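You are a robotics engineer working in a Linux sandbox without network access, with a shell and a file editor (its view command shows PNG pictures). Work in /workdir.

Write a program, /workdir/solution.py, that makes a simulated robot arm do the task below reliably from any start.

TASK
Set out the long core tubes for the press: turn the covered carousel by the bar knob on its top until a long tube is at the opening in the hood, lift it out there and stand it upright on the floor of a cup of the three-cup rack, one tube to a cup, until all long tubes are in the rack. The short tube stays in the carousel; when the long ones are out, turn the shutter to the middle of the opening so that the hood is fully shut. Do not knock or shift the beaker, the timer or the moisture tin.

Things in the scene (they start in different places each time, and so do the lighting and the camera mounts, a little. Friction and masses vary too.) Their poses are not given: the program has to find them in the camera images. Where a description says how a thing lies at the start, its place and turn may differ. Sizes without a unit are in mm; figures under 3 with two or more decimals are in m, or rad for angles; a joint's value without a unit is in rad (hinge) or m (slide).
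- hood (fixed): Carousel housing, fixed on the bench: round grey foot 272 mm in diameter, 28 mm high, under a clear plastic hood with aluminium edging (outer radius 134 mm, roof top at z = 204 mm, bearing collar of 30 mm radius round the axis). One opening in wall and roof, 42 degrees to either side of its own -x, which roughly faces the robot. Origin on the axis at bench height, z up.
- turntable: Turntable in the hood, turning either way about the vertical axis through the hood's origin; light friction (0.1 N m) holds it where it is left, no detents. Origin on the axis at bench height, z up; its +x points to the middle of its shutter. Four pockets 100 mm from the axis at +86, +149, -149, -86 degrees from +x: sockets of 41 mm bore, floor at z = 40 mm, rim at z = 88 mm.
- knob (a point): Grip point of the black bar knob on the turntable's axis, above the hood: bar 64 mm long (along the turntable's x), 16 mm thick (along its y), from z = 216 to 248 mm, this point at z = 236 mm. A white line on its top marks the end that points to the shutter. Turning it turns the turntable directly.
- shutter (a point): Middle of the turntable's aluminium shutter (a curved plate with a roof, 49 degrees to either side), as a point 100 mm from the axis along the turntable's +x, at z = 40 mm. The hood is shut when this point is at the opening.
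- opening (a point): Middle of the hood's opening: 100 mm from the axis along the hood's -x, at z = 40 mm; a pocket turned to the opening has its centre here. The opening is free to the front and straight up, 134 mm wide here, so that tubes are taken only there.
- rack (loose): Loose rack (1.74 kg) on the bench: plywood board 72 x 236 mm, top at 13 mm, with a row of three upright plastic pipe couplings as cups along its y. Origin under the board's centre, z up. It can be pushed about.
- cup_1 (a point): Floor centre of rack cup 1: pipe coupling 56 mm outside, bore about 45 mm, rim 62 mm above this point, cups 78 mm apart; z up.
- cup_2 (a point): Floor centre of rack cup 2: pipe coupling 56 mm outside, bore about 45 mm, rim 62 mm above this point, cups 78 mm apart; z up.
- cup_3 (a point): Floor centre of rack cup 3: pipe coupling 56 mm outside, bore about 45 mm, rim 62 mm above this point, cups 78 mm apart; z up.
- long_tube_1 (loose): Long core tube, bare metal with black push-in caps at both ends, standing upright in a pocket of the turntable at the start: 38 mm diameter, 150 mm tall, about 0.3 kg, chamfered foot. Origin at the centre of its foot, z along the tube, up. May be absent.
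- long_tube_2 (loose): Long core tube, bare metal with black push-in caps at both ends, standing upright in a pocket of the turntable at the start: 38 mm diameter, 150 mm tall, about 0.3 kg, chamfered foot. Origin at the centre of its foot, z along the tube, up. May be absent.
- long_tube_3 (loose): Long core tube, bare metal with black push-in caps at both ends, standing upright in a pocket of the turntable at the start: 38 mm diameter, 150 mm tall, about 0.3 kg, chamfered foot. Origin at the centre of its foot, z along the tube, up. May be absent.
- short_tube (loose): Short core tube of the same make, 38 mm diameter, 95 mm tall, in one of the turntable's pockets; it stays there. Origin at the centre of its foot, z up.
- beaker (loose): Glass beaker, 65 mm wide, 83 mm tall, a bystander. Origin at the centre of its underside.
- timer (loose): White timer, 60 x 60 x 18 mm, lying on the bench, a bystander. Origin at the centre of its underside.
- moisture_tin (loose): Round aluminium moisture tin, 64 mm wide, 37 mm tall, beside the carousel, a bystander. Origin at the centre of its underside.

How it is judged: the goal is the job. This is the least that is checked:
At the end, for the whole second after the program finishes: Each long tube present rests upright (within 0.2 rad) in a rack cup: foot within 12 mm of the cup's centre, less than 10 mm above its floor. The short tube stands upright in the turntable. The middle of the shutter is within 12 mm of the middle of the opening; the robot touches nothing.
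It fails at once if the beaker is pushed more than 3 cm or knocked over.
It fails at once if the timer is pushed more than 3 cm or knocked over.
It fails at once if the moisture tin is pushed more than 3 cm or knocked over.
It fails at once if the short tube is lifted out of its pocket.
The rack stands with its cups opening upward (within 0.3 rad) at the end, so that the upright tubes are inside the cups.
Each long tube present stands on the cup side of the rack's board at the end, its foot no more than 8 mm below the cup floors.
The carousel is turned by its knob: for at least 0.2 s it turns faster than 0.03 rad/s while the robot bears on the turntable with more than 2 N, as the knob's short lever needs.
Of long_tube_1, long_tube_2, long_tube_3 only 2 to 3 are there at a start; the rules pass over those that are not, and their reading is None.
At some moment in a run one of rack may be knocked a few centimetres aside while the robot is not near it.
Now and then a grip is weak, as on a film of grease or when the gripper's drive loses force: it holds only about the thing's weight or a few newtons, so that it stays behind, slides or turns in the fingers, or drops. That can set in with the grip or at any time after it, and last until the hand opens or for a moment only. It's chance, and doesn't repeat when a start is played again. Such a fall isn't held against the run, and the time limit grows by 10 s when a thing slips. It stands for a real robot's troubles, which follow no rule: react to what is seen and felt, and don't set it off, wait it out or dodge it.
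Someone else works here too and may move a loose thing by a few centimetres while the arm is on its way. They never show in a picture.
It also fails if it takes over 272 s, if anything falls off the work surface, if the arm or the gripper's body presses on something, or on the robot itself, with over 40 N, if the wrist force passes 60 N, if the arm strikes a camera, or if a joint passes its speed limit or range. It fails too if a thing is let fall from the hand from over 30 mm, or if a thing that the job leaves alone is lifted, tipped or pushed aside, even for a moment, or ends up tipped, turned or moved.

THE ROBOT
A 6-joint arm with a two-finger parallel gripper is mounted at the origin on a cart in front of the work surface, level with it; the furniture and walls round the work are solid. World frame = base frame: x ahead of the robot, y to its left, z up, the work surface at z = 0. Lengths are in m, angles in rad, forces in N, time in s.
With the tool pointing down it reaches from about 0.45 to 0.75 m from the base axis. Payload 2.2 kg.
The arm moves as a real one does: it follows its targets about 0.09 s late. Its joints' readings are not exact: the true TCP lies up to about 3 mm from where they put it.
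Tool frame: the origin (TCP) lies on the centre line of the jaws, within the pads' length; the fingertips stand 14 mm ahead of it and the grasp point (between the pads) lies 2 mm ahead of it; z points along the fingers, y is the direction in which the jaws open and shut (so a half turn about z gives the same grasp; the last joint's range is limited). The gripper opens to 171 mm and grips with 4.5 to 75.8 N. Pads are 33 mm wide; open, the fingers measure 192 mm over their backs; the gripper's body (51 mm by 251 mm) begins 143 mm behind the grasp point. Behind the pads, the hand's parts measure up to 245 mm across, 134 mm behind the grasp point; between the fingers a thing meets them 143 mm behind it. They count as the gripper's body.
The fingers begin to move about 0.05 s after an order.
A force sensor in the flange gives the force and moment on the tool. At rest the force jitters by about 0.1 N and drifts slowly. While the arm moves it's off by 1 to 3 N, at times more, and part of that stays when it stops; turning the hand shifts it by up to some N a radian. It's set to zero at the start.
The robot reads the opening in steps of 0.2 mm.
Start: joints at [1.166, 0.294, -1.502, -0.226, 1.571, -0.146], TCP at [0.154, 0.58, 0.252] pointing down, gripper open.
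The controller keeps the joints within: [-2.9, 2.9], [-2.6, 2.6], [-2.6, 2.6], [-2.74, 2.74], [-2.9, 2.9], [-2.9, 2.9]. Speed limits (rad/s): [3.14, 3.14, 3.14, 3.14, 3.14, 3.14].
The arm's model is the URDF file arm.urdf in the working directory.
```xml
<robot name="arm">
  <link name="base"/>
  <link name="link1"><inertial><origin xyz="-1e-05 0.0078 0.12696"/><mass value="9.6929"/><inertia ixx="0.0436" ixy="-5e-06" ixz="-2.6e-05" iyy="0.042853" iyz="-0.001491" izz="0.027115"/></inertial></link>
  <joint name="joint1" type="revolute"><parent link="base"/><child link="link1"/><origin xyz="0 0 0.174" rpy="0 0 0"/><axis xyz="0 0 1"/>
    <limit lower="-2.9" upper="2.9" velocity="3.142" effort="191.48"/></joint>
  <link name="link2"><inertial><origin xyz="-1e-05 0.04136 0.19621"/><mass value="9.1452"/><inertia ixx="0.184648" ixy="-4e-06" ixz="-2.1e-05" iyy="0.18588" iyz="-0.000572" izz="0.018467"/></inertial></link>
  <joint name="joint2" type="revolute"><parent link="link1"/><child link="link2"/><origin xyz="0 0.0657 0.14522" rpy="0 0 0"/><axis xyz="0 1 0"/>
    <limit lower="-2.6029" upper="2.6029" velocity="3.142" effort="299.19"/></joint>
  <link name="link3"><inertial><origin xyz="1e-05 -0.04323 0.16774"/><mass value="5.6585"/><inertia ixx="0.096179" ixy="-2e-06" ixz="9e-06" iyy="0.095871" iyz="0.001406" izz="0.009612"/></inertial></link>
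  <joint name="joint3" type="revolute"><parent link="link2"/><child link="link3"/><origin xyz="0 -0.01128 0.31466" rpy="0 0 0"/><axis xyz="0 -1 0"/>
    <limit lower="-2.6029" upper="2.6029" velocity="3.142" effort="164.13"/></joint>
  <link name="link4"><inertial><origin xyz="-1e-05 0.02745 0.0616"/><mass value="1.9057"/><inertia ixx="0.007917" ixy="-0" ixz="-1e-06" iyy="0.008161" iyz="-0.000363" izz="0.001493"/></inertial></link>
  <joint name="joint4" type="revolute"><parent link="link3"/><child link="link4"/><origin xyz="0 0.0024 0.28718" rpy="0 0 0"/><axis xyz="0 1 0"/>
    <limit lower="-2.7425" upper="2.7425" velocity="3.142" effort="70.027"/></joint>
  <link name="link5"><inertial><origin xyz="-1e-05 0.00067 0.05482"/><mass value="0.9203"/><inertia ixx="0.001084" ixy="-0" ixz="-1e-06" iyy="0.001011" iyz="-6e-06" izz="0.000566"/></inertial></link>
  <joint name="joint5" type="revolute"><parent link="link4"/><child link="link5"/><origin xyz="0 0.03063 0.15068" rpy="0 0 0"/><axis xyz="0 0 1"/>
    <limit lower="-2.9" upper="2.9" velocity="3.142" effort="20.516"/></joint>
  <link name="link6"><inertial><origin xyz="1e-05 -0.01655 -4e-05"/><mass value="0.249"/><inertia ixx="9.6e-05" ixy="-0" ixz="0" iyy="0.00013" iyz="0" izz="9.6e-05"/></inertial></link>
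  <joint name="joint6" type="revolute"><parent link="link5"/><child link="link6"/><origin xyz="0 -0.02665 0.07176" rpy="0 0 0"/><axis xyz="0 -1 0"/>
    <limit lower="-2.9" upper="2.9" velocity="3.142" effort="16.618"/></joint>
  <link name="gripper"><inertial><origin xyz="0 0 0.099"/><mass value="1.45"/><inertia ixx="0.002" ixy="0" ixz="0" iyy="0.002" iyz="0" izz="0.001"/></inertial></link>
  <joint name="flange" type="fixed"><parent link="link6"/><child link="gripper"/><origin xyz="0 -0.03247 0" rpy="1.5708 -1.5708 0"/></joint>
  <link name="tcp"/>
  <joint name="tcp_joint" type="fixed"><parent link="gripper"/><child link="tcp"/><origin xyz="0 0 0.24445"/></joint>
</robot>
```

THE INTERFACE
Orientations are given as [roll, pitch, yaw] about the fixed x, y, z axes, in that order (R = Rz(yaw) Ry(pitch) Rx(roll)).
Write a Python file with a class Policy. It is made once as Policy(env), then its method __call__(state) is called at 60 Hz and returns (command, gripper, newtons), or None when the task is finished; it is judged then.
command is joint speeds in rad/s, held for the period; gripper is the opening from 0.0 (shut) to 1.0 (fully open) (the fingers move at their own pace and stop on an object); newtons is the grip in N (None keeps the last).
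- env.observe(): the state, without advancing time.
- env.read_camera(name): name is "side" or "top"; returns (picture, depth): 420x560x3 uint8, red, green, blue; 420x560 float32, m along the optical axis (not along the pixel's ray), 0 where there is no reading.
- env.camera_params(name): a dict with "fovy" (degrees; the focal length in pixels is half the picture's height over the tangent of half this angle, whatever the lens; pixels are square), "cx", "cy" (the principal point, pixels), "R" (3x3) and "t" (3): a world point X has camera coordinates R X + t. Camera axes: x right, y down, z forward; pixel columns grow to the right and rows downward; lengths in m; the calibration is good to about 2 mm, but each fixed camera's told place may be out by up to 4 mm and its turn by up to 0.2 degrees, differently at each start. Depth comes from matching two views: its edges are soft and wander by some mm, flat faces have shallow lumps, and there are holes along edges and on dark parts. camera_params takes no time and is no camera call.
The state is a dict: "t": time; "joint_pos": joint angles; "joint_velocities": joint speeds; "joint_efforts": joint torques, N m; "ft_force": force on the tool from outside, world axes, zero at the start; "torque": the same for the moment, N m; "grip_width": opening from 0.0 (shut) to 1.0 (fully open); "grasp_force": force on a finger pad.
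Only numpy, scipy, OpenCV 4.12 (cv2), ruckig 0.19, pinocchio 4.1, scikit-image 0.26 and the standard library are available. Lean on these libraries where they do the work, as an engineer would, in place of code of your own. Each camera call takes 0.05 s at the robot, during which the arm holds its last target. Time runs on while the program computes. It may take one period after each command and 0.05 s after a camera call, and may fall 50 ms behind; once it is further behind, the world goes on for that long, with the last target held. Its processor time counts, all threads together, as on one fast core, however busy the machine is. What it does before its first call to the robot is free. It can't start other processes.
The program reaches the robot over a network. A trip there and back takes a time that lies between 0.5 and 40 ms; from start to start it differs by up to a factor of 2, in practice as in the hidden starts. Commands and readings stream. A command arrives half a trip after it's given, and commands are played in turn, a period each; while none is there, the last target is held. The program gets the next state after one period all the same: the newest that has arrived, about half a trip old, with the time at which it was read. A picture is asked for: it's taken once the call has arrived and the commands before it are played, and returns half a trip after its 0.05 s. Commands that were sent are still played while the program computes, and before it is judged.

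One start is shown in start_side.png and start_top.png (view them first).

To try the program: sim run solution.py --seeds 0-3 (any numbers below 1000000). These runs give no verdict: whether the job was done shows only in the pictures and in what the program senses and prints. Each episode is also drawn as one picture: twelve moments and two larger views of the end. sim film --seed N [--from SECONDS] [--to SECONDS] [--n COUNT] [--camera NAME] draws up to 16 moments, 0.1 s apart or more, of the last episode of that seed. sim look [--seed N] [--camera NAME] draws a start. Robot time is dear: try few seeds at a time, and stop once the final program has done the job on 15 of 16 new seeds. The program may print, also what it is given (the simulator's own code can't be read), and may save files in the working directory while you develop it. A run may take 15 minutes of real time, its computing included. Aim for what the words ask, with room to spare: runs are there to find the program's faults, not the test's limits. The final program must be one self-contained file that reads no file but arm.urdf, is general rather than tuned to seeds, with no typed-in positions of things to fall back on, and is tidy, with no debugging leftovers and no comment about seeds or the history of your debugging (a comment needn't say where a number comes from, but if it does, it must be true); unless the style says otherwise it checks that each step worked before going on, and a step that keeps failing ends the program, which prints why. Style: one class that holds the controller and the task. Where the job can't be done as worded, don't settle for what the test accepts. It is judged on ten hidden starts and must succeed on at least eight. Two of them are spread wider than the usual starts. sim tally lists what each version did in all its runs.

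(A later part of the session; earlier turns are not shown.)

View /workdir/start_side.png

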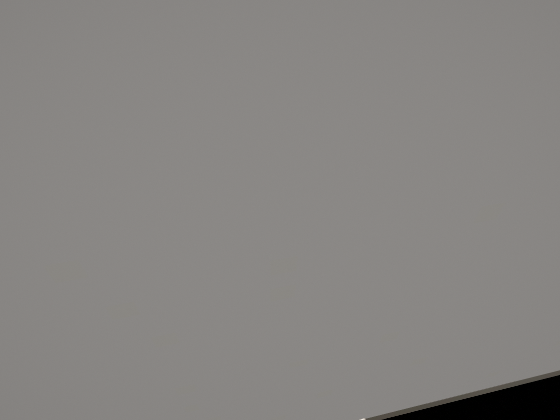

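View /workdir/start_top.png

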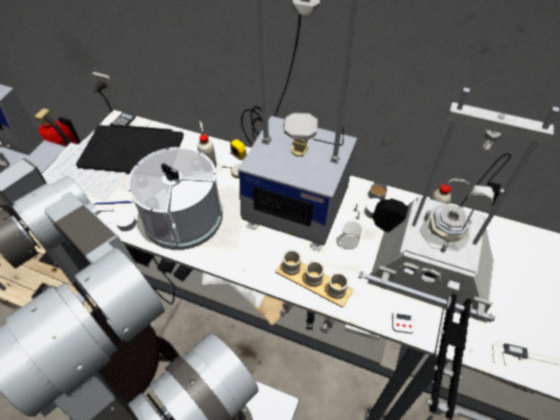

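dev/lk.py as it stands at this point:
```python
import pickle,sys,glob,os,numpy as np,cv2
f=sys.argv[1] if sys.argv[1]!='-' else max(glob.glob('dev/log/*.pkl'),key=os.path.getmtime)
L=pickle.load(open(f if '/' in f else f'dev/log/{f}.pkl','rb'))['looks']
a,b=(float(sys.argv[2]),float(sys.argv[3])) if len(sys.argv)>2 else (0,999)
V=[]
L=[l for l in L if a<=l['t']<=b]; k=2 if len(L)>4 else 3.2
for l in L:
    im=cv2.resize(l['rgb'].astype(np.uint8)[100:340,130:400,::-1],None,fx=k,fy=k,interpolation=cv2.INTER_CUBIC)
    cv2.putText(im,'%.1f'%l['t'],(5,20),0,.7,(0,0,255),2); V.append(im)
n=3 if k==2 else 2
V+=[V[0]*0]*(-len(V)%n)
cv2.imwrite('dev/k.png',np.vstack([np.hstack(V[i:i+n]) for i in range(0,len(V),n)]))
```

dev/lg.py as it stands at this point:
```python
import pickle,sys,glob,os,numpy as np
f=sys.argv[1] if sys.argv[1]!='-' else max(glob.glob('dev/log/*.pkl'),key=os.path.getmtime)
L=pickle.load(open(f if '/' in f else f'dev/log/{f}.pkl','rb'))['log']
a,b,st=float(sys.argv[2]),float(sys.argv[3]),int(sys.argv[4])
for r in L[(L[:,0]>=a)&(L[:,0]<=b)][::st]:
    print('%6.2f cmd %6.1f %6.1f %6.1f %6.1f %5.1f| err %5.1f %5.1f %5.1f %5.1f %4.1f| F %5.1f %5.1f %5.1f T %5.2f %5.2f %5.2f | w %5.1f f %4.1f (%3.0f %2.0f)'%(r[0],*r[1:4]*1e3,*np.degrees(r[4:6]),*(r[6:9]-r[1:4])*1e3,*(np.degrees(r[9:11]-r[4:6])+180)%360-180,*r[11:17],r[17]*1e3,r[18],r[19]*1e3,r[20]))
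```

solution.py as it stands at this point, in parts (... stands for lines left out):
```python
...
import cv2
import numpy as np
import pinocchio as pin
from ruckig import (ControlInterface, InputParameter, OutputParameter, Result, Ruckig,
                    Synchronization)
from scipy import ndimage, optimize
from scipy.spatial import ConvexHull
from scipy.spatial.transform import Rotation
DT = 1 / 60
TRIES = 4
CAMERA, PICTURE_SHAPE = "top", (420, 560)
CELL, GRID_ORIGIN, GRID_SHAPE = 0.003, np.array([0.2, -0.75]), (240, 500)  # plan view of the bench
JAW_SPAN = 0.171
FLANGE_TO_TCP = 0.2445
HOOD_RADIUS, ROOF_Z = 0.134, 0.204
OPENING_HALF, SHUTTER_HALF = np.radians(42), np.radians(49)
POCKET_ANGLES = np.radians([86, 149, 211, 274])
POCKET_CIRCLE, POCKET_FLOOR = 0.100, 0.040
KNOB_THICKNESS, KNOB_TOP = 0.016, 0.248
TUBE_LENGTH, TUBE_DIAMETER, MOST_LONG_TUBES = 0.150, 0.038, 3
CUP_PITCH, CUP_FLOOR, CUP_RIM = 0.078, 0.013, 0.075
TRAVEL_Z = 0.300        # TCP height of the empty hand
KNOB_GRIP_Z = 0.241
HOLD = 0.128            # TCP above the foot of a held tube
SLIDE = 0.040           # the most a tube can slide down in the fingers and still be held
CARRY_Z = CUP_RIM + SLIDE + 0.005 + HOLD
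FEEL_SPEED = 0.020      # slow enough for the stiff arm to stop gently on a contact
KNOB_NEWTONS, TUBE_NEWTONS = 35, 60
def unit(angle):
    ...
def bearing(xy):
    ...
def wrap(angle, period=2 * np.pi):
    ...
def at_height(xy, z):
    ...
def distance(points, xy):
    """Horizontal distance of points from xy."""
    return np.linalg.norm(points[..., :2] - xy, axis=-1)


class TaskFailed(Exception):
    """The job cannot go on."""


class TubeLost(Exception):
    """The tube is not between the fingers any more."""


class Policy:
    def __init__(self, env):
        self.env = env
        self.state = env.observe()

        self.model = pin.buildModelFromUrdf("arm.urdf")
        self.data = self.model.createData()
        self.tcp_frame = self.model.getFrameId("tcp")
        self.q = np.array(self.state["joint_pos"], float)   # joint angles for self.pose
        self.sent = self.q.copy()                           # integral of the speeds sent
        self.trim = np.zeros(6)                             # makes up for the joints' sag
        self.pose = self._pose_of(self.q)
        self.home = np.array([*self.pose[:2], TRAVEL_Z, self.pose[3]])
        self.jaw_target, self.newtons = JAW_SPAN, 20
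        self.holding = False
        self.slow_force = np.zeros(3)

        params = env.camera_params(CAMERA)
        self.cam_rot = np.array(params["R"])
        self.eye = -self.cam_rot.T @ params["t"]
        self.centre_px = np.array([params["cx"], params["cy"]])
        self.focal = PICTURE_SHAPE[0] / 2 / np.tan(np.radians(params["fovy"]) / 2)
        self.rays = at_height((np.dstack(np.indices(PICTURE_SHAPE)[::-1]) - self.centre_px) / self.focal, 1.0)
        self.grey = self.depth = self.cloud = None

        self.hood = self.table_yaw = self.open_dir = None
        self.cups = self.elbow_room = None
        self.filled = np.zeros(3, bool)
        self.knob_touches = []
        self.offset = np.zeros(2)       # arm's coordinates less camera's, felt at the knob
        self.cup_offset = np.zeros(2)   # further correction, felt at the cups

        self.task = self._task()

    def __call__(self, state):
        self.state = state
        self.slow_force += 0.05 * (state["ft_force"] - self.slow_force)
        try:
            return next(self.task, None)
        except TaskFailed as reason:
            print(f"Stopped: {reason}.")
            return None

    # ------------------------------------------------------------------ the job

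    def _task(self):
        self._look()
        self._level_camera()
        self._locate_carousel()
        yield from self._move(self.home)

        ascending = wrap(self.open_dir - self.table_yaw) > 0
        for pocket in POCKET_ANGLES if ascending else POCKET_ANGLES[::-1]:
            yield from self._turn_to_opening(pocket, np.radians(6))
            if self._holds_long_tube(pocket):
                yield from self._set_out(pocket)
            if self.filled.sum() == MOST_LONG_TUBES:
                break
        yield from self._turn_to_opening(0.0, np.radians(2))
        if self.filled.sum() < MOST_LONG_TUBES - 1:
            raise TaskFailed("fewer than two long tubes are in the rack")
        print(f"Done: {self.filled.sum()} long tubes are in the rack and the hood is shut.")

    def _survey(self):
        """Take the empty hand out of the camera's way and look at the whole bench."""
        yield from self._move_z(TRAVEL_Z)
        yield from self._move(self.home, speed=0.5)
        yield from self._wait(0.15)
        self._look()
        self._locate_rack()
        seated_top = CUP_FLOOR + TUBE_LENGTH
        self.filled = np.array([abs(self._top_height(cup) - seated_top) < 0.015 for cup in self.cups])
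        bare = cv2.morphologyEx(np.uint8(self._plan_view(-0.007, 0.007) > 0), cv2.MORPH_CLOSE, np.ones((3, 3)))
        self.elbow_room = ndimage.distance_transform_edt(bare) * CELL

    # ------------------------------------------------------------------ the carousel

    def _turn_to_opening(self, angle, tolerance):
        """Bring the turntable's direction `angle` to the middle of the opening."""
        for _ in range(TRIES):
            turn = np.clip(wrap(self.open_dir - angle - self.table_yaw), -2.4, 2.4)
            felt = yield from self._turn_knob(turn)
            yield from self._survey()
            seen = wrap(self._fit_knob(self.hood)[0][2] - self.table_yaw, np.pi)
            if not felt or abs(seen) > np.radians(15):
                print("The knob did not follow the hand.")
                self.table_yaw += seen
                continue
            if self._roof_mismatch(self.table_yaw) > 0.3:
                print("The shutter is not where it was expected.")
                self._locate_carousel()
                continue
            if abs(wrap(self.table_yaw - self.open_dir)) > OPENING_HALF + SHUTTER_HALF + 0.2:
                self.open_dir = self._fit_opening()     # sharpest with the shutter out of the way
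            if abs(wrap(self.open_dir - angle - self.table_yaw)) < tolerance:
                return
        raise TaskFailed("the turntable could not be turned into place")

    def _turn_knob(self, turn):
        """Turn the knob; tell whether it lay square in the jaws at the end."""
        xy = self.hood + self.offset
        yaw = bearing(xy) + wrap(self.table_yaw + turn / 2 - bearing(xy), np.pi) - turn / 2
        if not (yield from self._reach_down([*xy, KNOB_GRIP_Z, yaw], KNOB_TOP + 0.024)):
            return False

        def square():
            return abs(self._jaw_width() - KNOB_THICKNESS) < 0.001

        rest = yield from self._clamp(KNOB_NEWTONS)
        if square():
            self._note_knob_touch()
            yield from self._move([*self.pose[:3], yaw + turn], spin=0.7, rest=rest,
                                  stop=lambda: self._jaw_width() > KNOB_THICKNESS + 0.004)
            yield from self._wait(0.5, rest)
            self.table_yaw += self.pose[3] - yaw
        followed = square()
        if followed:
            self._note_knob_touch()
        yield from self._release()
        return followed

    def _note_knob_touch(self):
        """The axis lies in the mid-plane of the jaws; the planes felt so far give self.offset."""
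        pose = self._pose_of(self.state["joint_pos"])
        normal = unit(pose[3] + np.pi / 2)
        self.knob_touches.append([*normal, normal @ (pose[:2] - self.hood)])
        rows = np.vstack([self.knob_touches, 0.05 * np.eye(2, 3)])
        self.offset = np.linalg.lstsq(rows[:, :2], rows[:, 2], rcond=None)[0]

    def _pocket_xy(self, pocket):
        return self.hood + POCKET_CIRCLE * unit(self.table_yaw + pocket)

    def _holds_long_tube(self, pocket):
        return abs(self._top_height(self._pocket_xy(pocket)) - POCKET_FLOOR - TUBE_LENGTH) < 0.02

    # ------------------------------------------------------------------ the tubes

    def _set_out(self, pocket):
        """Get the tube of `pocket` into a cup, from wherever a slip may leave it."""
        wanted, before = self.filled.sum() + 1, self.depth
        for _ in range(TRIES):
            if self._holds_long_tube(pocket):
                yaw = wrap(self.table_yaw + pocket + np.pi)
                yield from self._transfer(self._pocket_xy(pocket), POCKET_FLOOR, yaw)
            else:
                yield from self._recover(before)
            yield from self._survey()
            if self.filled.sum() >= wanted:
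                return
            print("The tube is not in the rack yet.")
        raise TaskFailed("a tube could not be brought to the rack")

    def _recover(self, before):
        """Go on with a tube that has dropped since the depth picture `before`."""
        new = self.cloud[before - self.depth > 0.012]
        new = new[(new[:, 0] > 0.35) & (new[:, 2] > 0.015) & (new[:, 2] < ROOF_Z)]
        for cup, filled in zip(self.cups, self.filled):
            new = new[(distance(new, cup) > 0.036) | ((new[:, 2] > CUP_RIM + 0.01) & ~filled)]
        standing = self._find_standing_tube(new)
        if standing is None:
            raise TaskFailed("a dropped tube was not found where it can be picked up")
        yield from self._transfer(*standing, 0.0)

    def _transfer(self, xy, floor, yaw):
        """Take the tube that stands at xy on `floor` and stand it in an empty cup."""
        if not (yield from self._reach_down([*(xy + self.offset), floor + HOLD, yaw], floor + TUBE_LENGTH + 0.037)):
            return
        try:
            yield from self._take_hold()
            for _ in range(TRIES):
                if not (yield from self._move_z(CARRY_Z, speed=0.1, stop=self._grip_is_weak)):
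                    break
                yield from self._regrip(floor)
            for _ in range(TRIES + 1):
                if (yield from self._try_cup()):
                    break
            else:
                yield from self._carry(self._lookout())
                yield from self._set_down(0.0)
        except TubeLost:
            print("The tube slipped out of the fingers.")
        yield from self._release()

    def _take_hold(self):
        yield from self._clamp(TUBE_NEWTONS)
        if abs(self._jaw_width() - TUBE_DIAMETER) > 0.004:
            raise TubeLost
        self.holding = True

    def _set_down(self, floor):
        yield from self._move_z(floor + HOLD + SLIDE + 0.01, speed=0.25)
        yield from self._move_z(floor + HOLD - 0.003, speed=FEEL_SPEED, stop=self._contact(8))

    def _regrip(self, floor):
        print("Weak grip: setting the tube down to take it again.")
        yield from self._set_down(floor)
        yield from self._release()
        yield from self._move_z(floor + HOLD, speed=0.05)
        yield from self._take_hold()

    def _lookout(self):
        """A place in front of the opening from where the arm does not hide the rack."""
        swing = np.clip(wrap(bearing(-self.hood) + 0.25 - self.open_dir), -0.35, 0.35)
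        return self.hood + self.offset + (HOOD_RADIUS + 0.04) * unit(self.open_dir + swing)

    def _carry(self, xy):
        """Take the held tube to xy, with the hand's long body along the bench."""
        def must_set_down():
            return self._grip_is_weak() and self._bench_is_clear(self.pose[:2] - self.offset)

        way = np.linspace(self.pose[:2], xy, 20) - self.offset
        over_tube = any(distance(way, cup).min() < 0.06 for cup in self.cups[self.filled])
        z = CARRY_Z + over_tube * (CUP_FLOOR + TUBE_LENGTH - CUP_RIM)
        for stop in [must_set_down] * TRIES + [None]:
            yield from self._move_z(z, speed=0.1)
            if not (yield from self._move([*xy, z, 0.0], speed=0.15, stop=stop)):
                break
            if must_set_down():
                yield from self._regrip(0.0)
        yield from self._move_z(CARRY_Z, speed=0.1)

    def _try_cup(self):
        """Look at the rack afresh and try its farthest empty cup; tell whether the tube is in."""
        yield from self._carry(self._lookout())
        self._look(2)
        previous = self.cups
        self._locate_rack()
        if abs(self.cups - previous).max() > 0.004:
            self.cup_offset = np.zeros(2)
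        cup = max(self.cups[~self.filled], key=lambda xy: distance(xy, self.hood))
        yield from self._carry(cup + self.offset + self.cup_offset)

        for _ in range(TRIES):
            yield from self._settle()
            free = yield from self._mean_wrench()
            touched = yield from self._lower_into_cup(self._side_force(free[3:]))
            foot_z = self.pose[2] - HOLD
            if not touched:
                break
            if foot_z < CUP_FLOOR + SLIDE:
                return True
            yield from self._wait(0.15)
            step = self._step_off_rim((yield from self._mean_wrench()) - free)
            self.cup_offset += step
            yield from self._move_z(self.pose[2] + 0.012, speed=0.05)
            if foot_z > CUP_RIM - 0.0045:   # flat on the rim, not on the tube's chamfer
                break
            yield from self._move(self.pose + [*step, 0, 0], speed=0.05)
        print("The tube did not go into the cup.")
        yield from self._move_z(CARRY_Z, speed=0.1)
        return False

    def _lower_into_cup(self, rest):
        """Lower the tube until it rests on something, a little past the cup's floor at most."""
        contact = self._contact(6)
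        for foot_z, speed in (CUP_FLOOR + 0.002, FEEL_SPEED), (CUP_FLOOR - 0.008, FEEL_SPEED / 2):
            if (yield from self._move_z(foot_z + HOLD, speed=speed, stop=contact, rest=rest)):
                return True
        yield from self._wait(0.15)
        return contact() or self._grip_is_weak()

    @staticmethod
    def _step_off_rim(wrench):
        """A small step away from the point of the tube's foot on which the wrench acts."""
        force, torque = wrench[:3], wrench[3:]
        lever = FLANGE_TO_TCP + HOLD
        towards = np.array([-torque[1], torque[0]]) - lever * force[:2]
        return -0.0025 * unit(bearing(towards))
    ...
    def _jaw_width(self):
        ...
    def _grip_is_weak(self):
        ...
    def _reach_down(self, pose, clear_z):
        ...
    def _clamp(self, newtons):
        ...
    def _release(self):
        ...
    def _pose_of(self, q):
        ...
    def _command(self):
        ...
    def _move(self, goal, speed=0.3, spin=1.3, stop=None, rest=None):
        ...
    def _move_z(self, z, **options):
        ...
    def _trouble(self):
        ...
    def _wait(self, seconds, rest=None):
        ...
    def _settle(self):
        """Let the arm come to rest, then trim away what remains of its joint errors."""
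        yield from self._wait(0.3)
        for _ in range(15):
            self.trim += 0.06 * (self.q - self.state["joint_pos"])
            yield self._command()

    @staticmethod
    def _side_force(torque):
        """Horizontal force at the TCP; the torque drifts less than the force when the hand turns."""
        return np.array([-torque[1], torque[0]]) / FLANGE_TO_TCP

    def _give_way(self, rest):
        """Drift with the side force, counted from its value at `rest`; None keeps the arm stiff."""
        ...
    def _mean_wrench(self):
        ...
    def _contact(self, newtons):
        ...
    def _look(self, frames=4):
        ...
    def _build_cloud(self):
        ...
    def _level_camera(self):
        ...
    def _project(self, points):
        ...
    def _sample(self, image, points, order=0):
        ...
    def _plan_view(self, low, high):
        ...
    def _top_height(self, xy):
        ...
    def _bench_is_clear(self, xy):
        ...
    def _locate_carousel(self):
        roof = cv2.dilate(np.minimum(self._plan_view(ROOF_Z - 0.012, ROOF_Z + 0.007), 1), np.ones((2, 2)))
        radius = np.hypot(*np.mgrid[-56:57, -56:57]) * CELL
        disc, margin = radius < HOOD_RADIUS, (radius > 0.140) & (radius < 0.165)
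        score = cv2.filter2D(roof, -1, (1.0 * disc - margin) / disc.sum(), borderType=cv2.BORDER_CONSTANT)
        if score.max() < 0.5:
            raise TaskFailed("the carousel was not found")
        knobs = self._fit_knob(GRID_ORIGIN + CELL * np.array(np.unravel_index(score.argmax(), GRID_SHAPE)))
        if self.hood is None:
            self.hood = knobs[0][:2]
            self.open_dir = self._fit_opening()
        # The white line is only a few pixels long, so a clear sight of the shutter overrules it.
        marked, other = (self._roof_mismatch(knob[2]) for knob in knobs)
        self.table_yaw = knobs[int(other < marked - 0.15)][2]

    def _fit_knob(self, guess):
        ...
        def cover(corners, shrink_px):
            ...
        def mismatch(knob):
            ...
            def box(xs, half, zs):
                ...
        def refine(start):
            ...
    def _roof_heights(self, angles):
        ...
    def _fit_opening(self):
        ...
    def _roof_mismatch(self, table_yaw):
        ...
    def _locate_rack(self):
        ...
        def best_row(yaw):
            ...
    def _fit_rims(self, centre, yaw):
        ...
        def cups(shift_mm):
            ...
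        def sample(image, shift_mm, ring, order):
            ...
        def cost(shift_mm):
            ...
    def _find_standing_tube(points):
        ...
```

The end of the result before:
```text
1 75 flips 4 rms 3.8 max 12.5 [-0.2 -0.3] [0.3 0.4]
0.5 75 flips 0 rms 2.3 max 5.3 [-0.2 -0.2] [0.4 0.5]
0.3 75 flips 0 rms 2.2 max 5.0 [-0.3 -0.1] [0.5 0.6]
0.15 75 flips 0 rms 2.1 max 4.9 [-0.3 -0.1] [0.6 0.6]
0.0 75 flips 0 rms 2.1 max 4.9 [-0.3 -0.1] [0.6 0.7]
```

```bash
cd /workdir; python - <<'E'
s=open('solution.py').read()
def rep(a,b):
    global s
    assert s.count(a)==1,(a,s.count(a))
    s=s.replace(a,b)
rep("WW","0.3")
rep('''        ascending = wrap(self.open_dir - self.table_yaw) > 0
        for pocket in POCKET_ANGLES if ascending else POCKET_ANGLES[::-1]:
''','''        while self.unchecked and self.filled.sum() < MOST_LONG_TUBES:
            pocket = self.unchecked[0]
''')
rep('''            if self.filled.sum() == MOST_LONG_TUBES:
                break
''','''            self.unchecked.remove(pocket)
''')
rep('''        self.table_yaw = knobs[int(other < marked - 0.15)][2]
''','''        self.table_yaw = knobs[int(other < marked - 0.15)][2]
        self.unchecked = sorted(POCKET_ANGLES, reverse=bool(wrap(self.open_dir - self.table_yaw) < 0))
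''')
rep('''        self.cups = self.elbow_room = None
''','''        self.unchecked = []             # pockets still to be looked into, in turning order
        self.cups = self.elbow_room = None
''')
rep('''    def _pocket_xy(''','''    def _to_arm(self, xy, z):
        """The arm's coordinates of a point seen at xy on height z.

        The offset felt at the knob is shared out over errors of the camera's x, y, height and
        yaw, each weighted by its likely size in mm or mrad.
        """
        def effects(point, height):
            ray = point - self.eye[:2]
            return np.column_stack([np.eye(2), ray / (self.eye[2] - height), [-ray[1], ray[0]]]) * [3, 3, 3.5, 3.5]

        return xy + effects(xy, z) @ np.linalg.pinv(effects(self.hood, KNOB_GRIP_Z)) @ self.offset

    def _pocket_xy(''')
rep('''        if not (yield from self._reach_down([*(xy + self.offset), floor + HOLD, yaw], floor + TUBE_LENGTH + 0.037)):''','''        top = floor + TUBE_LENGTH
        if not (yield from self._reach_down([*self._to_arm(xy, top), floor + HOLD, yaw], top + 0.037)):''')
rep("for _ in range(TRIES + 1):","for _ in range(TRIES - 1):")
rep("cup + self.offset + self.cup_offset","self._to_arm(cup, CUP_RIM) + self.cup_offset")
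rep('''            touched = yield from self._lower_into_cup(self._side_force(free[3:]))
''','''            rest = self._side_force(free[3:])
            touched = yield from self._lower_into_cup(rest)
''')
rep('''                return True
            yield from self._wait(0.15)
            step''','''                if self._grip_is_weak() or (yield from self._between_walls(rest)):
                    return True
                break
            yield from self._wait(0.15)
            step''')
rep('''    @staticmethod
    def _step_off_rim''','''    def _between_walls(self, rest):
        """Feel for a cup's wall on both sides of the tube; if so, stand it midway between them."""
        standing, walls = self.pose.copy(), []
        yield from self._move_z(standing[2] + 0.006, speed=0.05)
        yield from self._wait(0.15)
        for side in 1, -1:
            def at_wall():
                return -side * (self._side_force(self.state["torque"]) - rest)[1] > 2 or self._grip_is_weak()

            if not (yield from self._move(standing + [0, side * 0.010, 0.006, 0], speed=0.008, stop=at_wall)):
                yield from self._move(standing + [0, 0, 0.006, 0], speed=0.05)
                return False
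            walls.append(self.pose[1])
        shift = np.mean(walls) - standing[1]
        self.cup_offset[1] += shift
        yield from self._move(standing + [0, shift, 0.006, 0], speed=0.05)
        yield from self._move_z(standing[2] - 0.002, speed=FEEL_SPEED / 2, stop=self._contact(4))
        return True

    @staticmethod
    def _step_off_rim''')
rep("if foot_z > CUP_RIM - 0.0045:","if foot_z > CUP_RIM - 0.005:")
open('solution.py','w').write(s)
E
cat > dev/inj.py <<'E'

_Q=Policy
class Policy(_Q):
    """dev only: one injected fault per tube, on its first hold"""
    plan=PLAN
    def __init__(s,env):
        super().__init__(env); s.n=-1; s.t0=None; s.mode=None; s.fresh=False; s.until=0
    def _set_out(s,p):
        s.n+=1; s.fresh=True
        yield from super()._set_out(p)
    def _lower_into_cup(s, rest):
        r=yield from super()._lower_into_cup(rest)
        print('foot',r,round((s.pose[2]-HOLD)*1e3,1),'off',s.offset*1e3,s.cup_offset*1e3,'at',s.pose[:2]); return r
    def _between_walls(s,rest):
        r=yield from super()._between_walls(rest); print('walls',r,s.cup_offset*1e3); return r
    def __call__(s,st):
        r=super().__call__(st)
        if r is None: return r
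        if s.fresh and s.holding and s.n<len(s.plan):
            kind,where=s.plan[s.n]
            if (where=='lift' and s.pose[2]>.19) or (where=='cup' and s.pose[1]<.1 and s.pose[2]<.235) or (not isinstance(where,str) and s.pose[1]<where):
                s.fresh=False; s.mode=kind; s.until=st['t']+.25; print('INJECT',kind,where,s.pose)
        if s.mode=='weak':
            if s.jaw_target>0: s.mode=None
            else: r=(r[0],r[1],4.5)
        if s.mode=='drop':
            if st['t']>s.until: s.mode=None
            else: r=(r[0],.0395/.171,r[2])
        return r
E
cat > dev/gi <<'E'
#!/bin/bash
cd /workdir; (cat solution.py dev/tail.py; echo "PLAN=$2"; cat dev/inj.py) > dev/run_$1.py; sim run dev/run_$1.py --seeds $1 | cut -c1-250
E
chmod +x dev/gi; dev/gi 9 "[('weak','lift'),('weak',.19),('drop',.18)]" > dev/o1 & dev/gi 10 "[('drop','lift'),('drop','cup'),('drop',.21)]" >dev/o2 & dev/gi 8 "[]" > dev/o3 & wait; cat dev/o1 dev/o2 dev/o3
```

```text
seed 9: ran (127.77 s, 1.07 s of it while the program computed)
  peaks (forces smoothed over 0.04 s; joint_speed as a share of its limit): {'wrist_N': 23.14, 'joint_speed': 0.46}; upsets: ['rack knocked at 44.5 s']
  printed:
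    19.3 INJECT weak lift [0.5456 0.2795 0.1901 1.1868]
    19.4 Weak grip: setting the tube down to take it again.
    36.5 foot True 10.4 off [-2.5673 -2.9911] [0. 0.] at [ 0.4906 -0.1131]
    39.7 walls True [0.     0.7668]
    77.4 INJECT weak 0.19 [ 0.4747  0.1891  0.248  -0.    ]
    77.6 Weak grip: setting the tube down to take it again.
    92.8 foot True 10.6 off [-2.6142 -2.9541] [0.     0.7668] at [ 0.4698 -0.0573]
    95.9 walls True [ 0.     -0.5997]
    122.7 INJECT drop 0.18 [ 0.4739  0.1791  0.248  -0.    ]
    122.9 Weak grip: setting the tube down to take it again.
    123.3 The tube slipped out of the fingers.
    126.2 The tube is not in the rack yet.
    126.2 Stopped: a dropped tube was not found where it can be picked up.
    /workdir/dev/log/2243824.pkl
seed 9 drawn, picture: /workdir/pics/film_31_9.png
1 run
seed 10: ran (116.1 s, 1.21 s of it while the program computed)
  peaks (forces smoothed over 0.04 s; joint_speed as a share of its limit): {'wrist_N': 24.29, 'joint_speed': 0.64}; upsets: ['rack knocked at 53.4 s']
  printed:
    20.1 INJECT drop lift [0.5241 0.2871 0.1901 0.9163]
    20.3 Weak grip: setting the tube down to take it again.
    20.6 The tube slipped out of the fingers.
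    23.5 The tube is not in the rack yet.
    42.3 foot True 10.4 off [5.5534 4.9001] [0. 0.] at [ 0.4825 -0.0864]
    45.5 walls True [0.     0.2335]
    74.1 INJECT drop cup [ 0.5093  0.0397  0.2348 -0.    ]
    74.5 The tube slipped out of the fingers.
    111.0 INJECT drop 0.21 [0.4786 0.2076 0.248  0.    ]
    111.2 Weak grip: setting the tube down to take it again.
    111.6 The tube slipped out of the fingers.
    114.5 The tube is not in the rack yet.
    114.5 Stopped: a dropped tube was not found where it can be picked up.
    /workdir/dev/log/2243653.pkl
seed 10 drawn, picture: /workdir/pics/film_29_10.png
1 run
seed 8: ran (153.17 s, 1.25 s of it while the program computed)
  peaks (forces smoothed over 0.04 s; joint_speed as a share of its limit): {'wrist_N': 25.63, 'joint_speed': 0.65}; upsets: ['rack knocked at 26.5 s', 'rack was moved 16 mm at 30.3 s']
  printed:
    32.6 foot False 5.0 off [5.7331 5.2083] [0. 0.] at [ 0.478  -0.1175]
    32.6 The tube did not go into the cup.
    46.5 foot True 10.3 off [5.7331 5.2083] [0. 0.] at [ 0.5133 -0.0608]
    49.6 walls True [ 0.     -0.1665]
    95.3 foot True 10.1 off [5.7369 5.2011] [ 0.     -0.1665] at [0.5193 0.017 ]
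    98.5 walls True [ 0.     -0.2664]
    132.8 foot True 10.3 off [5.724  5.2005] [ 0.     -0.2664] at [0.5262 0.0946]
    136.0 walls True [ 0.     -0.2996]
    151.5 Done: 3 long tubes are in the rack and the hood is shut.
    /workdir/dev/log/2244009.pkl
seed 8 drawn, picture: /workdir/pics/film_30_8.png
1 run
```

```bash
cd /workdir; python dev/lk.py 2243824 126 999; cp dev/k.png dev/k1.png;python dev/lk.py 2243653 114 999; python -c "
import cv2,numpy as np
cv2.imwrite('dev/k.png',np.hstack([cv2.imread('dev/k1.png')[:,:864],cv2.imread('dev/k.png')[:,:864]]))"; python dev/lg.py 2243824 122.6 124 4; python dev/lg.py 2243824 77.3 84 12;  python dev/lg.py 2243824 36.4 40.2 6
```

View /workdir/dev/k.png

```text
122.61 cmd  474.3  194.1  248.0   -0.0   0.0| err   0.3  15.6  -0.8  -0.0  0.0| F  -4.8  -3.2  -4.2 T -0.01 -0.03  0.09 | w  37.1 f 60.0 (  0 60)
122.67 cmd  474.0  184.1  248.0   -0.0   0.0| err   0.5  15.3  -0.1  -0.1  0.0| F  -4.3  -2.9  -3.0 T -0.02 -0.04  0.09 | w  37.1 f 60.0 (  0 60)
122.74 cmd  473.7  174.1  248.0   -0.0   0.0| err   0.6  15.2   0.1  -0.1  0.0| F  -3.6  -2.1  -3.1 T -0.02 -0.03  0.08 | w  37.1 f 60.0 (  0 60)
122.81 cmd  473.4  165.2  248.0   -0.0   0.0| err   0.7  14.1   0.2  -0.1  0.0| F  -4.0  -1.9  -1.1 T -0.05  0.01  0.08 | w  38.3 f  0.0 (  0 60)
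122.88 cmd  473.4  162.2  248.0   -0.0   0.0| err   1.2   7.3   1.2  -0.1  0.0| F  -4.1  -2.7  -0.4 T -0.12 -0.03  0.08 | w  39.2 f  0.0 (  0 60)
122.94 cmd  473.4  162.2  247.9   -0.0   0.0| err   1.0   0.3   1.4  -0.2  0.0| F  -4.3  -5.5  -0.2 T -0.28 -0.01  0.08 | w  39.4 f  0.0 (  0 60)
123.01 cmd  473.4  162.2  246.4   -0.0   0.0| err   0.8  -1.0   2.7  -0.2  0.0| F  -3.8  -2.7  -0.6 T -0.05 -0.03  0.09 | w  39.6 f  0.0 (  0 60)
123.08 cmd  473.4  162.2  242.0   -0.0   0.0| err   0.7  -0.7   6.6  -0.1  0.0| F  -4.2  -2.8   0.0 T -0.02  0.03  0.10 | w  37.4 f  0.0 (  0 60)
123.14 cmd  473.4  162.2  234.3   -0.0   0.0| err   1.5  -0.3  12.6  -0.1  0.0| F  -3.8  -2.3   1.3 T -0.03 -0.04  0.09 | w  30.7 f  0.0 (  0 60)
123.21 cmd  473.4  162.2  230.1   -0.0   0.0| err   1.7  -0.0  11.3  -0.0  0.0| F  -4.1  -2.0   2.0 T  0.01 -0.06  0.09 | w  22.8 f  0.0 (  0 60)
123.28 cmd  473.4  162.2  230.0   -0.0   0.0| err  -0.2  -0.3   2.3  -0.0  0.0| F  -3.4  -2.5  -0.8 T -0.02 -0.05  0.07 | w  14.3 f  0.0 ( 36 60)
123.34 cmd  473.4  162.2  230.0   -0.0   0.0| err  -2.5  -0.7  -3.5  -0.0  0.0| F  -5.3  -2.4  -3.3 T -0.03  0.08  0.08 | w  10.1 f  0.0 ( 36 60)
123.41 cmd  473.4  162.2  230.0   -0.0   0.0| err  -1.1  -0.4  -2.0  -0.0  0.0| F  -4.9  -3.0   0.2 T -0.03 -0.03  0.09 | w  16.1 f  0.0 ( 36 60)
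123.47 cmd  473.4  162.2  230.0   -0.0   0.0| err   0.3  -0.1  -0.3  -0.0  0.0| F  -3.9  -2.6   0.2 T -0.00 -0.08  0.10 | w  23.8 f  0.0 ( 36 60)
123.54 cmd  473.4  162.2  230.0   -0.0   0.0| err   0.1  -0.1  -0.4  -0.0  0.0| F  -4.2  -2.9  -1.0 T -0.02 -0.02  0.09 | w  32.0 f  0.0 ( 36 60)
123.61 cmd  473.4  162.2  230.0   -0.0   0.0| err   0.2  -0.1  -0.2  -0.0  0.0| F  -4.0  -2.8  -0.8 T -0.02 -0.04  0.09 | w  35.3 f  0.0 ( 36 60)
123.67 cmd  473.4  162.2  230.0   -0.0   0.0| err   0.2  -0.1  -0.2  -0.0  0.0| F  -3.9  -2.9  -1.0 T -0.01 -0.02  0.10 | w  36.2 f  0.0 ( 36 60)
123.74 cmd  473.4  162.2  231.0   -0.0   0.0| err   0.2  -0.1  -1.2  -0.0  0.0| F  -4.3  -3.0  -0.7 T -0.02 -0.03  0.11 | w  36.4 f  0.0 ( 36 60)
123.81 cmd  473.4  162.2  234.5   -0.0   0.0| err  -0.1  -0.2  -4.7  -0.0  0.0| F  -4.2  -3.4  -1.1 T -0.01 -0.05  0.09 | w  36.4 f  0.0 ( 36 60)
123.88 cmd  473.4  162.2  241.7   -0.0   0.0| err  -1.0  -0.4 -11.1  -0.0  0.0| F  -4.2  -3.1  -2.4 T -0.03 -0.02  0.09 | w  36.4 f  0.0 ( 36 60)
123.94 cmd  473.4  162.2  252.1   -0.0   0.0| err  -1.6  -0.4 -17.4  -0.0  0.0| F  -4.2  -3.5  -3.1 T -0.00 -0.03  0.10 | w  36.4 f  0.0 ( 36 60)
 77.30 cmd  475.1  206.6  248.0   -0.0   0.0| err  -0.2  15.4  -1.6   0.0  0.0| F  -4.3  -1.1  -4.3 T  0.15 -0.02  0.09 | w  37.1 f 60.0 (  0 60)
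 77.50 cmd  474.6  180.4  248.0   -0.0   0.0| err   0.4  11.3   0.1  -0.1  0.0| F  -4.0  -3.4  -3.3 T -0.02 -0.02  0.10 | w  37.8 f  4.5 (  0 60)
 77.70 cmd  474.5  179.7  244.6   -0.0   0.0| err   0.3  -0.9   3.7  -0.1  0.0| F  -4.4  -3.0  -4.2 T  0.04  0.02  0.11 | w  37.8 f  4.5 (  0 60)
 77.90 cmd  474.5  179.7  216.8   -0.0   0.0| err   1.7   0.2  20.2  -0.0  0.0| F  -4.8  -2.2  -1.7 T -0.02 -0.02  0.09 | w  37.8 f  4.5 (  0 60)
 78.10 cmd  474.5  179.7  184.7   -0.0   0.0| err  -0.3  -0.2  14.7  -0.0  0.0| F  -3.6  -2.6  -4.9 T -0.01 -0.03  0.09 | w  37.8 f  4.5 (  0 60)
 78.30 cmd  474.5  179.7  178.0   -0.0   0.0| err  -2.0  -0.5  -1.9  -0.0  0.0| F  -4.3  -2.4  -5.8 T -0.02 -0.00  0.11 | w  37.8 f  4.5 (  0 60)
 78.50 cmd  474.5  179.7  175.2   -0.0   0.0| err   0.5  -0.0   2.5  -0.0  0.0| F  -3.9  -2.5  -4.1 T -0.01  0.04  0.10 | w  37.8 f  4.5 (  0 60)
 78.70 cmd  474.5  179.7  171.2   -0.0   0.0| err   0.1  -0.0   2.5  -0.0  0.0| F  -3.7  -3.0  -4.2 T  0.02 -0.00  0.09 | w  37.8 f  4.5 (  0 60)
 78.90 cmd  474.5  179.7  167.2   -0.0   0.0| err   0.0  -0.1   2.0  -0.0  0.0| F  -4.0  -2.9  -3.9 T -0.00 -0.03  0.08 | w  37.8 f  4.5 (  0 60)
 79.10 cmd  474.5  179.7  163.2   -0.0   0.0| err  -0.1  -0.2   1.8  -0.0  0.0| F  -4.1  -2.7  -3.8 T -0.02 -0.03  0.10 | w  37.8 f  4.5 (  0 60)
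 79.30 cmd  474.5  179.7  159.2   -0.0   0.0| err  -0.1  -0.2   1.8  -0.0  0.0| F  -4.3  -2.5  -3.6 T -0.01 -0.03  0.09 | w  37.8 f  4.5 (  0 60)
 79.50 cmd  474.5  179.7  155.2   -0.0   0.0| err  -0.1  -0.2   1.8  -0.0  0.0| F  -3.8  -2.8  -4.1 T -0.01 -0.03  0.11 | w  37.8 f  4.5 (  0 60)
 79.70 cmd  474.5  179.7  151.2   -0.0   0.0| err  -0.1  -0.2   1.8  -0.0  0.0| F  -4.0  -3.0  -3.7 T -0.03 -0.01  0.09 | w  37.8 f  4.5 (  0 60)
 79.90 cmd  474.5  179.7  147.2   -0.0   0.0| err  -0.1  -0.2   1.8  -0.0  0.0| F  -4.3  -3.2  -3.9 T -0.02 -0.04  0.08 | w  37.8 f  4.5 (  0 60)
 80.10 cmd  474.5  179.7  143.2   -0.0   0.0| err  -0.1  -0.2   1.8  -0.0  0.0| F  -3.6  -2.5  -3.5 T -0.01 -0.03  0.07 | w  37.8 f  4.5 (  0 60)
 80.30 cmd  474.5  179.7  139.2   -0.0   0.0| err  -0.1  -0.2   1.8  -0.0  0.0| F  -4.1  -2.6  -3.9 T  0.00 -0.01  0.10 | w  37.8 f  4.5 (  0 60)
 80.50 cmd  474.5  179.7  135.2   -0.0   0.0| err  -0.1  -0.2   1.8  -0.0  0.0| F  -4.4  -2.6  -3.3 T  0.00 -0.01  0.11 | w  37.8 f  4.5 (  0 60)
 80.70 cmd  474.5  179.7  131.2   -0.0   0.0| err  -0.1  -0.2   1.8  -0.0  0.0| F  -4.5  -2.7  -3.9 T -0.02 -0.04  0.09 | w  37.8 f  4.5 (  0 60)
 80.90 cmd  474.5  179.7  127.2   -0.0   0.0| err  -0.1  -0.3   1.8  -0.0  0.0| F  -4.4  -2.9  -3.4 T -0.00 -0.04  0.09 | w  37.8 f  4.5 (  0 60)
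 81.10 cmd  474.5  179.7  125.5   -0.0   0.0| err   2.0  -0.1   2.0  -0.0  0.0| F  -6.2  -3.6   8.7 T -0.27  0.75  0.09 | w  37.3 f 25.7 ( 58 60)
 81.30 cmd  474.5  179.7  125.5   -0.0   0.0| err   0.5  -0.3   0.2  -0.0  0.0| F  -3.9  -2.7   0.2 T -0.00 -0.06  0.09 | w  55.6 f  0.0 ( 58 60)
 81.50 cmd  474.5  179.7  126.1   -0.0   0.0| err   0.2  -0.3  -0.7  -0.0  0.0| F  -3.9  -2.8   0.1 T -0.00 -0.02  0.07 | w  57.7 f  0.0 ( 58 60)
 81.70 cmd  474.5  179.7  128.0   -0.0   0.0| err  -1.4  -0.5  -2.3  -0.0  0.0| F  -4.3  -3.1  -0.6 T -0.01  0.01  0.09 | w  57.7 f  0.0 ( 58 60)
 81.90 cmd  474.5  179.7  128.0   -0.0   0.0| err  -0.4  -0.4  -0.6  -0.0  0.0| F  -4.0  -3.0  -0.7 T -0.04 -0.01  0.10 | w  57.7 f  0.0 ( 54 10)
 82.10 cmd  474.5  179.7  128.0   -0.0   0.0| err  -0.4  -0.3  -0.6  -0.0  0.0| F  -4.3  -2.8  -0.3 T -0.02 -0.04  0.10 | w  48.6 f  0.0 ( 42 10)
 82.30 cmd  474.5  179.7  128.0   -0.0   0.0| err  -0.2  -0.5  -0.5  -0.0  0.0| F  -4.6  -2.9  -0.4 T -0.17 -0.01  0.09 | w  37.6 f 10.0 ( 30 10)
 82.50 cmd  474.5  179.7  128.0   -0.0   0.0| err  -0.2  -0.5  -0.5  -0.0  0.0| F  -3.9  -3.2  -0.7 T -0.22 -0.07  0.09 | w  37.1 f 59.9 (  0 60)
 82.70 cmd  474.5  179.7  128.0   -0.0   0.0| err  -0.2  -0.5  -0.5  -0.0  0.0| F  -4.2  -3.1  -0.6 T -0.23  0.00  0.09 | w  37.1 f 60.0 (  0 60)
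 82.90 cmd  474.5  179.7  130.4   -0.0   0.0| err  -0.2  -0.5  -2.8  -0.0  0.0| F  -4.4  -3.3  -1.0 T -0.19 -0.08  0.09 | w  37.1 f 60.0 (  0 60)
 83.10 cmd  474.5  179.7  148.4   -0.0   0.0| err  -2.8  -0.8 -14.1  -0.0  0.0| F  -5.1  -2.9  -5.8 T -0.05  0.05  0.09 | w  37.1 f 60.0 (  0 60)
 83.30 cmd  474.5  179.7  168.4   -0.0   0.0| err  -0.7  -0.3 -11.3  -0.0  0.0| F  -4.3  -2.7  -3.8 T  0.01 -0.01  0.09 | w  37.1 f 60.0 (  0 60)
 83.50 cmd  474.5  179.7  188.4   -0.0   0.0| err  -0.9  -0.4 -11.5  -0.0  0.0| F  -3.9  -3.3  -4.5 T -0.01 -0.03  0.09 | w  37.1 f 60.0 (  0 60)
 83.70 cmd  474.5  179.7  208.4   -0.0   0.0| err  -1.1  -0.4 -11.7  -0.0  0.0| F  -3.4  -3.1  -3.8 T -0.01 -0.02  0.09 | w  37.1 f 60.0 (  0 60)
 83.90 cmd  474.5  179.7  228.4   -0.0   0.0| err  -1.2  -0.4 -11.7  -0.0  0.0| F  -4.4  -2.8  -5.0 T -0.03 -0.04  0.09 | w  37.1 f 60.0 (  0 60)
 36.41 cmd  490.7 -113.1  138.7   -0.0   0.0| err   0.6  -0.5   1.9  -0.0  0.0| F  -5.1  -2.6   1.0 T  0.24  0.41  0.12 | w  37.1 f 59.8 (  0 60)
 36.51 cmd  490.6 -113.1  138.6   -0.0   0.0| err   1.4  -0.7   2.0  -0.0  0.0| F  -7.0  -1.9   6.7 T  0.59  1.03  0.12 | w  37.1 f 59.8 (  0 60)
 36.61 cmd  490.6 -113.1  141.1   -0.0   0.0| err   1.6  -0.7  -0.5  -0.0  0.0| F  -7.2  -1.7   7.8 T  0.68  1.19  0.11 | w  37.1 f 59.8 (  0 60)
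 36.71 cmd  490.6 -113.1  144.1   -0.0   0.0| err   0.3  -0.5  -3.5  -0.0  0.0| F  -2.7  -3.9  -2.5 T -0.24 -0.39  0.09 | w  37.1 f 59.8 (  0 60)
 36.81 cmd  490.6 -113.1  144.4   -0.0   0.0| err  -1.6   0.6  -2.7  -0.0  0.0| F  -4.3  -2.1  -5.4 T  0.15  0.12  0.10 | w  37.1 f 59.8 (  0 60)
 36.91 cmd  490.6 -113.1  144.4   -0.0   0.0| err   0.1  -0.3   0.1  -0.0  0.0| F  -2.7  -3.0  -3.4 T -0.05 -0.13  0.10 | w  37.1 f 59.8 (  0 60)
 37.01 cmd  490.6 -112.8  144.4   -0.0   0.0| err  -0.4  -0.3  -0.4  -0.0  0.0| F  -4.3  -2.9  -4.7 T -0.01  0.03  0.11 | w  37.1 f 59.8 (  0 60)
 37.11 cmd  490.6 -112.0  144.4   -0.0   0.0| err  -0.2  -1.2  -0.2  -0.0  0.0| F  -3.7  -2.8  -4.0 T -0.04 -0.05  0.09 | w  37.1 f 59.8 (  0 60)
 37.21 cmd  490.6 -111.2  144.4   -0.0   0.0| err  -0.2  -1.4  -0.2  -0.1  0.0| F  -4.2  -2.8  -4.4 T  0.02  0.03  0.10 | w  37.1 f 59.8 (  0 60)
 37.31 cmd  490.6 -110.4  144.4   -0.0   0.0| err   0.2  -1.5   0.4  -0.0  0.0| F  -3.4  -2.6  -4.0 T -0.01 -0.04  0.09 | w  37.1 f 59.8 (  0 60)
 37.41 cmd  490.6 -109.6  144.4   -0.0   0.0| err   0.3  -1.4   0.5  -0.0  0.0| F  -3.6  -2.6  -4.0 T -0.02 -0.03  0.08 | w  37.1 f 59.8 (  0 60)
 37.51 cmd  490.6 -108.8  144.4   -0.0   0.0| err   0.0  -1.3   0.3  -0.0  0.0| F  -3.5  -3.8  -4.5 T -0.13  0.02  0.10 | w  37.1 f 59.8 (  0 60)
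 37.61 cmd  490.6 -108.0  144.4   -0.0   0.0| err  -0.2  -1.8   0.2  -0.0  0.0| F  -3.8  -4.5  -4.4 T -0.48  0.06  0.08 | w  37.1 f 59.8 (  0 60)
 37.71 cmd  490.6 -108.2  144.4   -0.0   0.0| err  -0.3  -1.3   0.3  -0.0  0.0| F  -3.9  -5.1  -4.2 T -0.89  0.12  0.07 | w  37.1 f 59.8 (  0 60)
 37.81 cmd  490.6 -109.0  144.4   -0.0   0.0| err  -0.4  -0.5   0.3  -0.0  0.0| F  -3.9  -5.3  -4.7 T -0.94  0.16  0.09 | w  37.1 f 59.8 (  0 60)
 37.91 cmd  490.6 -109.8  144.4   -0.0   0.0| err  -0.3   0.3   0.3  -0.0  0.0| F  -4.3  -5.3  -4.2 T -0.95  0.21  0.09 | w  37.1 f 59.8 (  0 60)
 38.01 cmd  490.6 -110.6  144.4   -0.0   0.0| err  -0.3   0.9   0.2  -0.0  0.0| F  -4.5  -4.7  -4.2 T -0.72  0.26  0.09 | w  37.1 f 59.8 (  0 60)
 38.11 cmd  490.6 -111.4  144.4   -0.0   0.0| err  -0.3   1.4   0.1   0.0  0.0| F  -4.6  -4.2  -4.0 T -0.39  0.27  0.10 | w  37.1 f 59.8 (  0 60)
 38.21 cmd  490.6 -112.2  144.4   -0.0   0.0| err   0.1   1.8   0.1   0.0  0.0| F  -3.9  -2.7  -4.4 T -0.09  0.04  0.10 | w  37.1 f 59.8 (  0 60)
 38.31 cmd  490.6 -113.0  144.4   -0.0   0.0| err   0.3   1.7   0.2   0.0  0.0| F  -3.7  -2.8  -4.0 T -0.03 -0.01  0.09 | w  37.1 f 59.8 (  0 60)
 38.41 cmd  490.6 -113.8  144.4   -0.0   0.0| err   0.3   1.4   0.2   0.0  0.0| F  -3.6  -2.6  -4.3 T -0.02 -0.00  0.07 | w  37.1 f 59.8 (  0 60)
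 38.51 cmd  490.6 -114.6  144.4   -0.0   0.0| err   0.2   1.0   0.2  -0.0  0.0| F  -3.9  -3.0  -4.2 T -0.01 -0.03  0.09 | w  37.1 f 59.8 (  0 60)
 38.61 cmd  490.6 -115.4  144.4   -0.0   0.0| err   0.2   0.8   0.3  -0.0  0.0| F  -3.8  -2.7  -4.4 T -0.02 -0.01  0.09 | w  37.1 f 59.8 (  0 60)
 38.71 cmd  490.6 -116.2  144.4   -0.0   0.0| err   0.3   0.9   0.3  -0.0  0.0| F  -4.2  -2.2  -4.1 T  0.23  0.07  0.09 | w  37.1 f 59.8 (  0 60)
 38.81 cmd  490.6 -116.7  144.4   -0.0   0.0| err   0.2   1.1   0.0   0.0  0.0| F  -4.3  -0.8  -3.7 T  0.61  0.11  0.08 | w  37.1 f 59.8 (  0 60)
 38.91 cmd  490.6 -115.3  144.4   -0.0   0.0| err   0.1  -0.6  -0.1   0.0  0.0| F  -4.4  -0.4  -4.1 T  0.89  0.18  0.08 | w  37.1 f 59.7 (  0 60)
 39.01 cmd  490.6 -112.6  144.4   -0.0   0.0| err   0.1  -3.0  -0.1  -0.0  0.0| F  -4.2  -1.2  -4.6 T  0.61  0.08  0.09 | w  37.1 f 59.8 (  0 60)
 39.11 cmd  490.6 -112.3  144.4   -0.0   0.0| err   0.1  -2.2   0.2  -0.1  0.0| F  -3.7  -2.6  -3.8 T -0.07  0.00  0.08 | w  37.1 f 59.8 (  0 60)
 39.21 cmd  490.6 -112.3  143.7   -0.0   0.0| err  -0.1  -1.1   0.9  -0.0  0.0| F  -4.0  -2.7  -4.5 T  0.02  0.01  0.09 | w  37.1 f 59.8 (  0 60)
 39.31 cmd  490.6 -112.3  142.7   -0.0   0.0| err   0.2  -1.0   1.9  -0.0  0.0| F  -3.6  -2.9  -4.2 T  0.01 -0.00  0.11 | w  37.1 f 59.8 (  0 60)
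 39.41 cmd  490.6 -112.3  141.7   -0.0   0.0| err   0.3  -0.9   2.1  -0.0  0.0| F  -3.8  -2.8  -3.7 T -0.00 -0.02  0.10 | w  37.1 f 59.8 (  0 60)
 39.51 cmd  490.6 -112.3  140.7   -0.0   0.0| err  -0.0  -0.6   1.5  -0.0  0.0| F  -3.8  -2.6  -4.4 T  0.00  0.00  0.10 | w  37.1 f 59.8 (  0 60)
 39.61 cmd  490.6 -112.3  139.7   -0.0   0.0| err  -0.0  -0.4   1.4  -0.0  0.0| F  -3.6  -2.9  -4.1 T -0.01 -0.02  0.08 | w  37.1 f 59.8 (  0 60)
 39.71 cmd  490.6 -112.3  139.2   -0.0   0.0| err   0.6  -0.6   1.4  -0.0  0.0| F  -5.1  -2.2   0.5 T  0.19  0.40  0.10 | w  37.1 f 59.8 ( 57 60)
 39.81 cmd  490.6 -112.3  139.2   -0.0   0.0| err   1.1  -0.6   1.3  -0.0  0.0| F  -4.1  -3.0  -0.5 T  0.00 -0.04  0.09 | w  40.6 f  0.0 ( 57 60)
 39.91 cmd  490.6 -112.3  139.2   -0.0   0.0| err   0.8  -0.5   1.0  -0.0  0.0| F  -3.9  -2.7  -0.5 T  0.02 -0.03  0.09 | w  51.9 f  0.0 ( 57 60)
 40.01 cmd  490.6 -112.3  139.2   -0.0   0.0| err   0.6  -0.5   0.8  -0.0  0.0| F  -4.2  -2.4  -0.4 T  0.00 -0.01  0.10 | w  56.5 f  0.0 ( 57 60)
 40.11 cmd  490.6 -112.3  139.3   -0.0   0.0| err   0.5  -0.5   0.7  -0.0  0.0| F  -4.0  -2.9  -0.3 T -0.02 -0.00  0.09 | w  57.0 f  0.0 ( 57 60)
```

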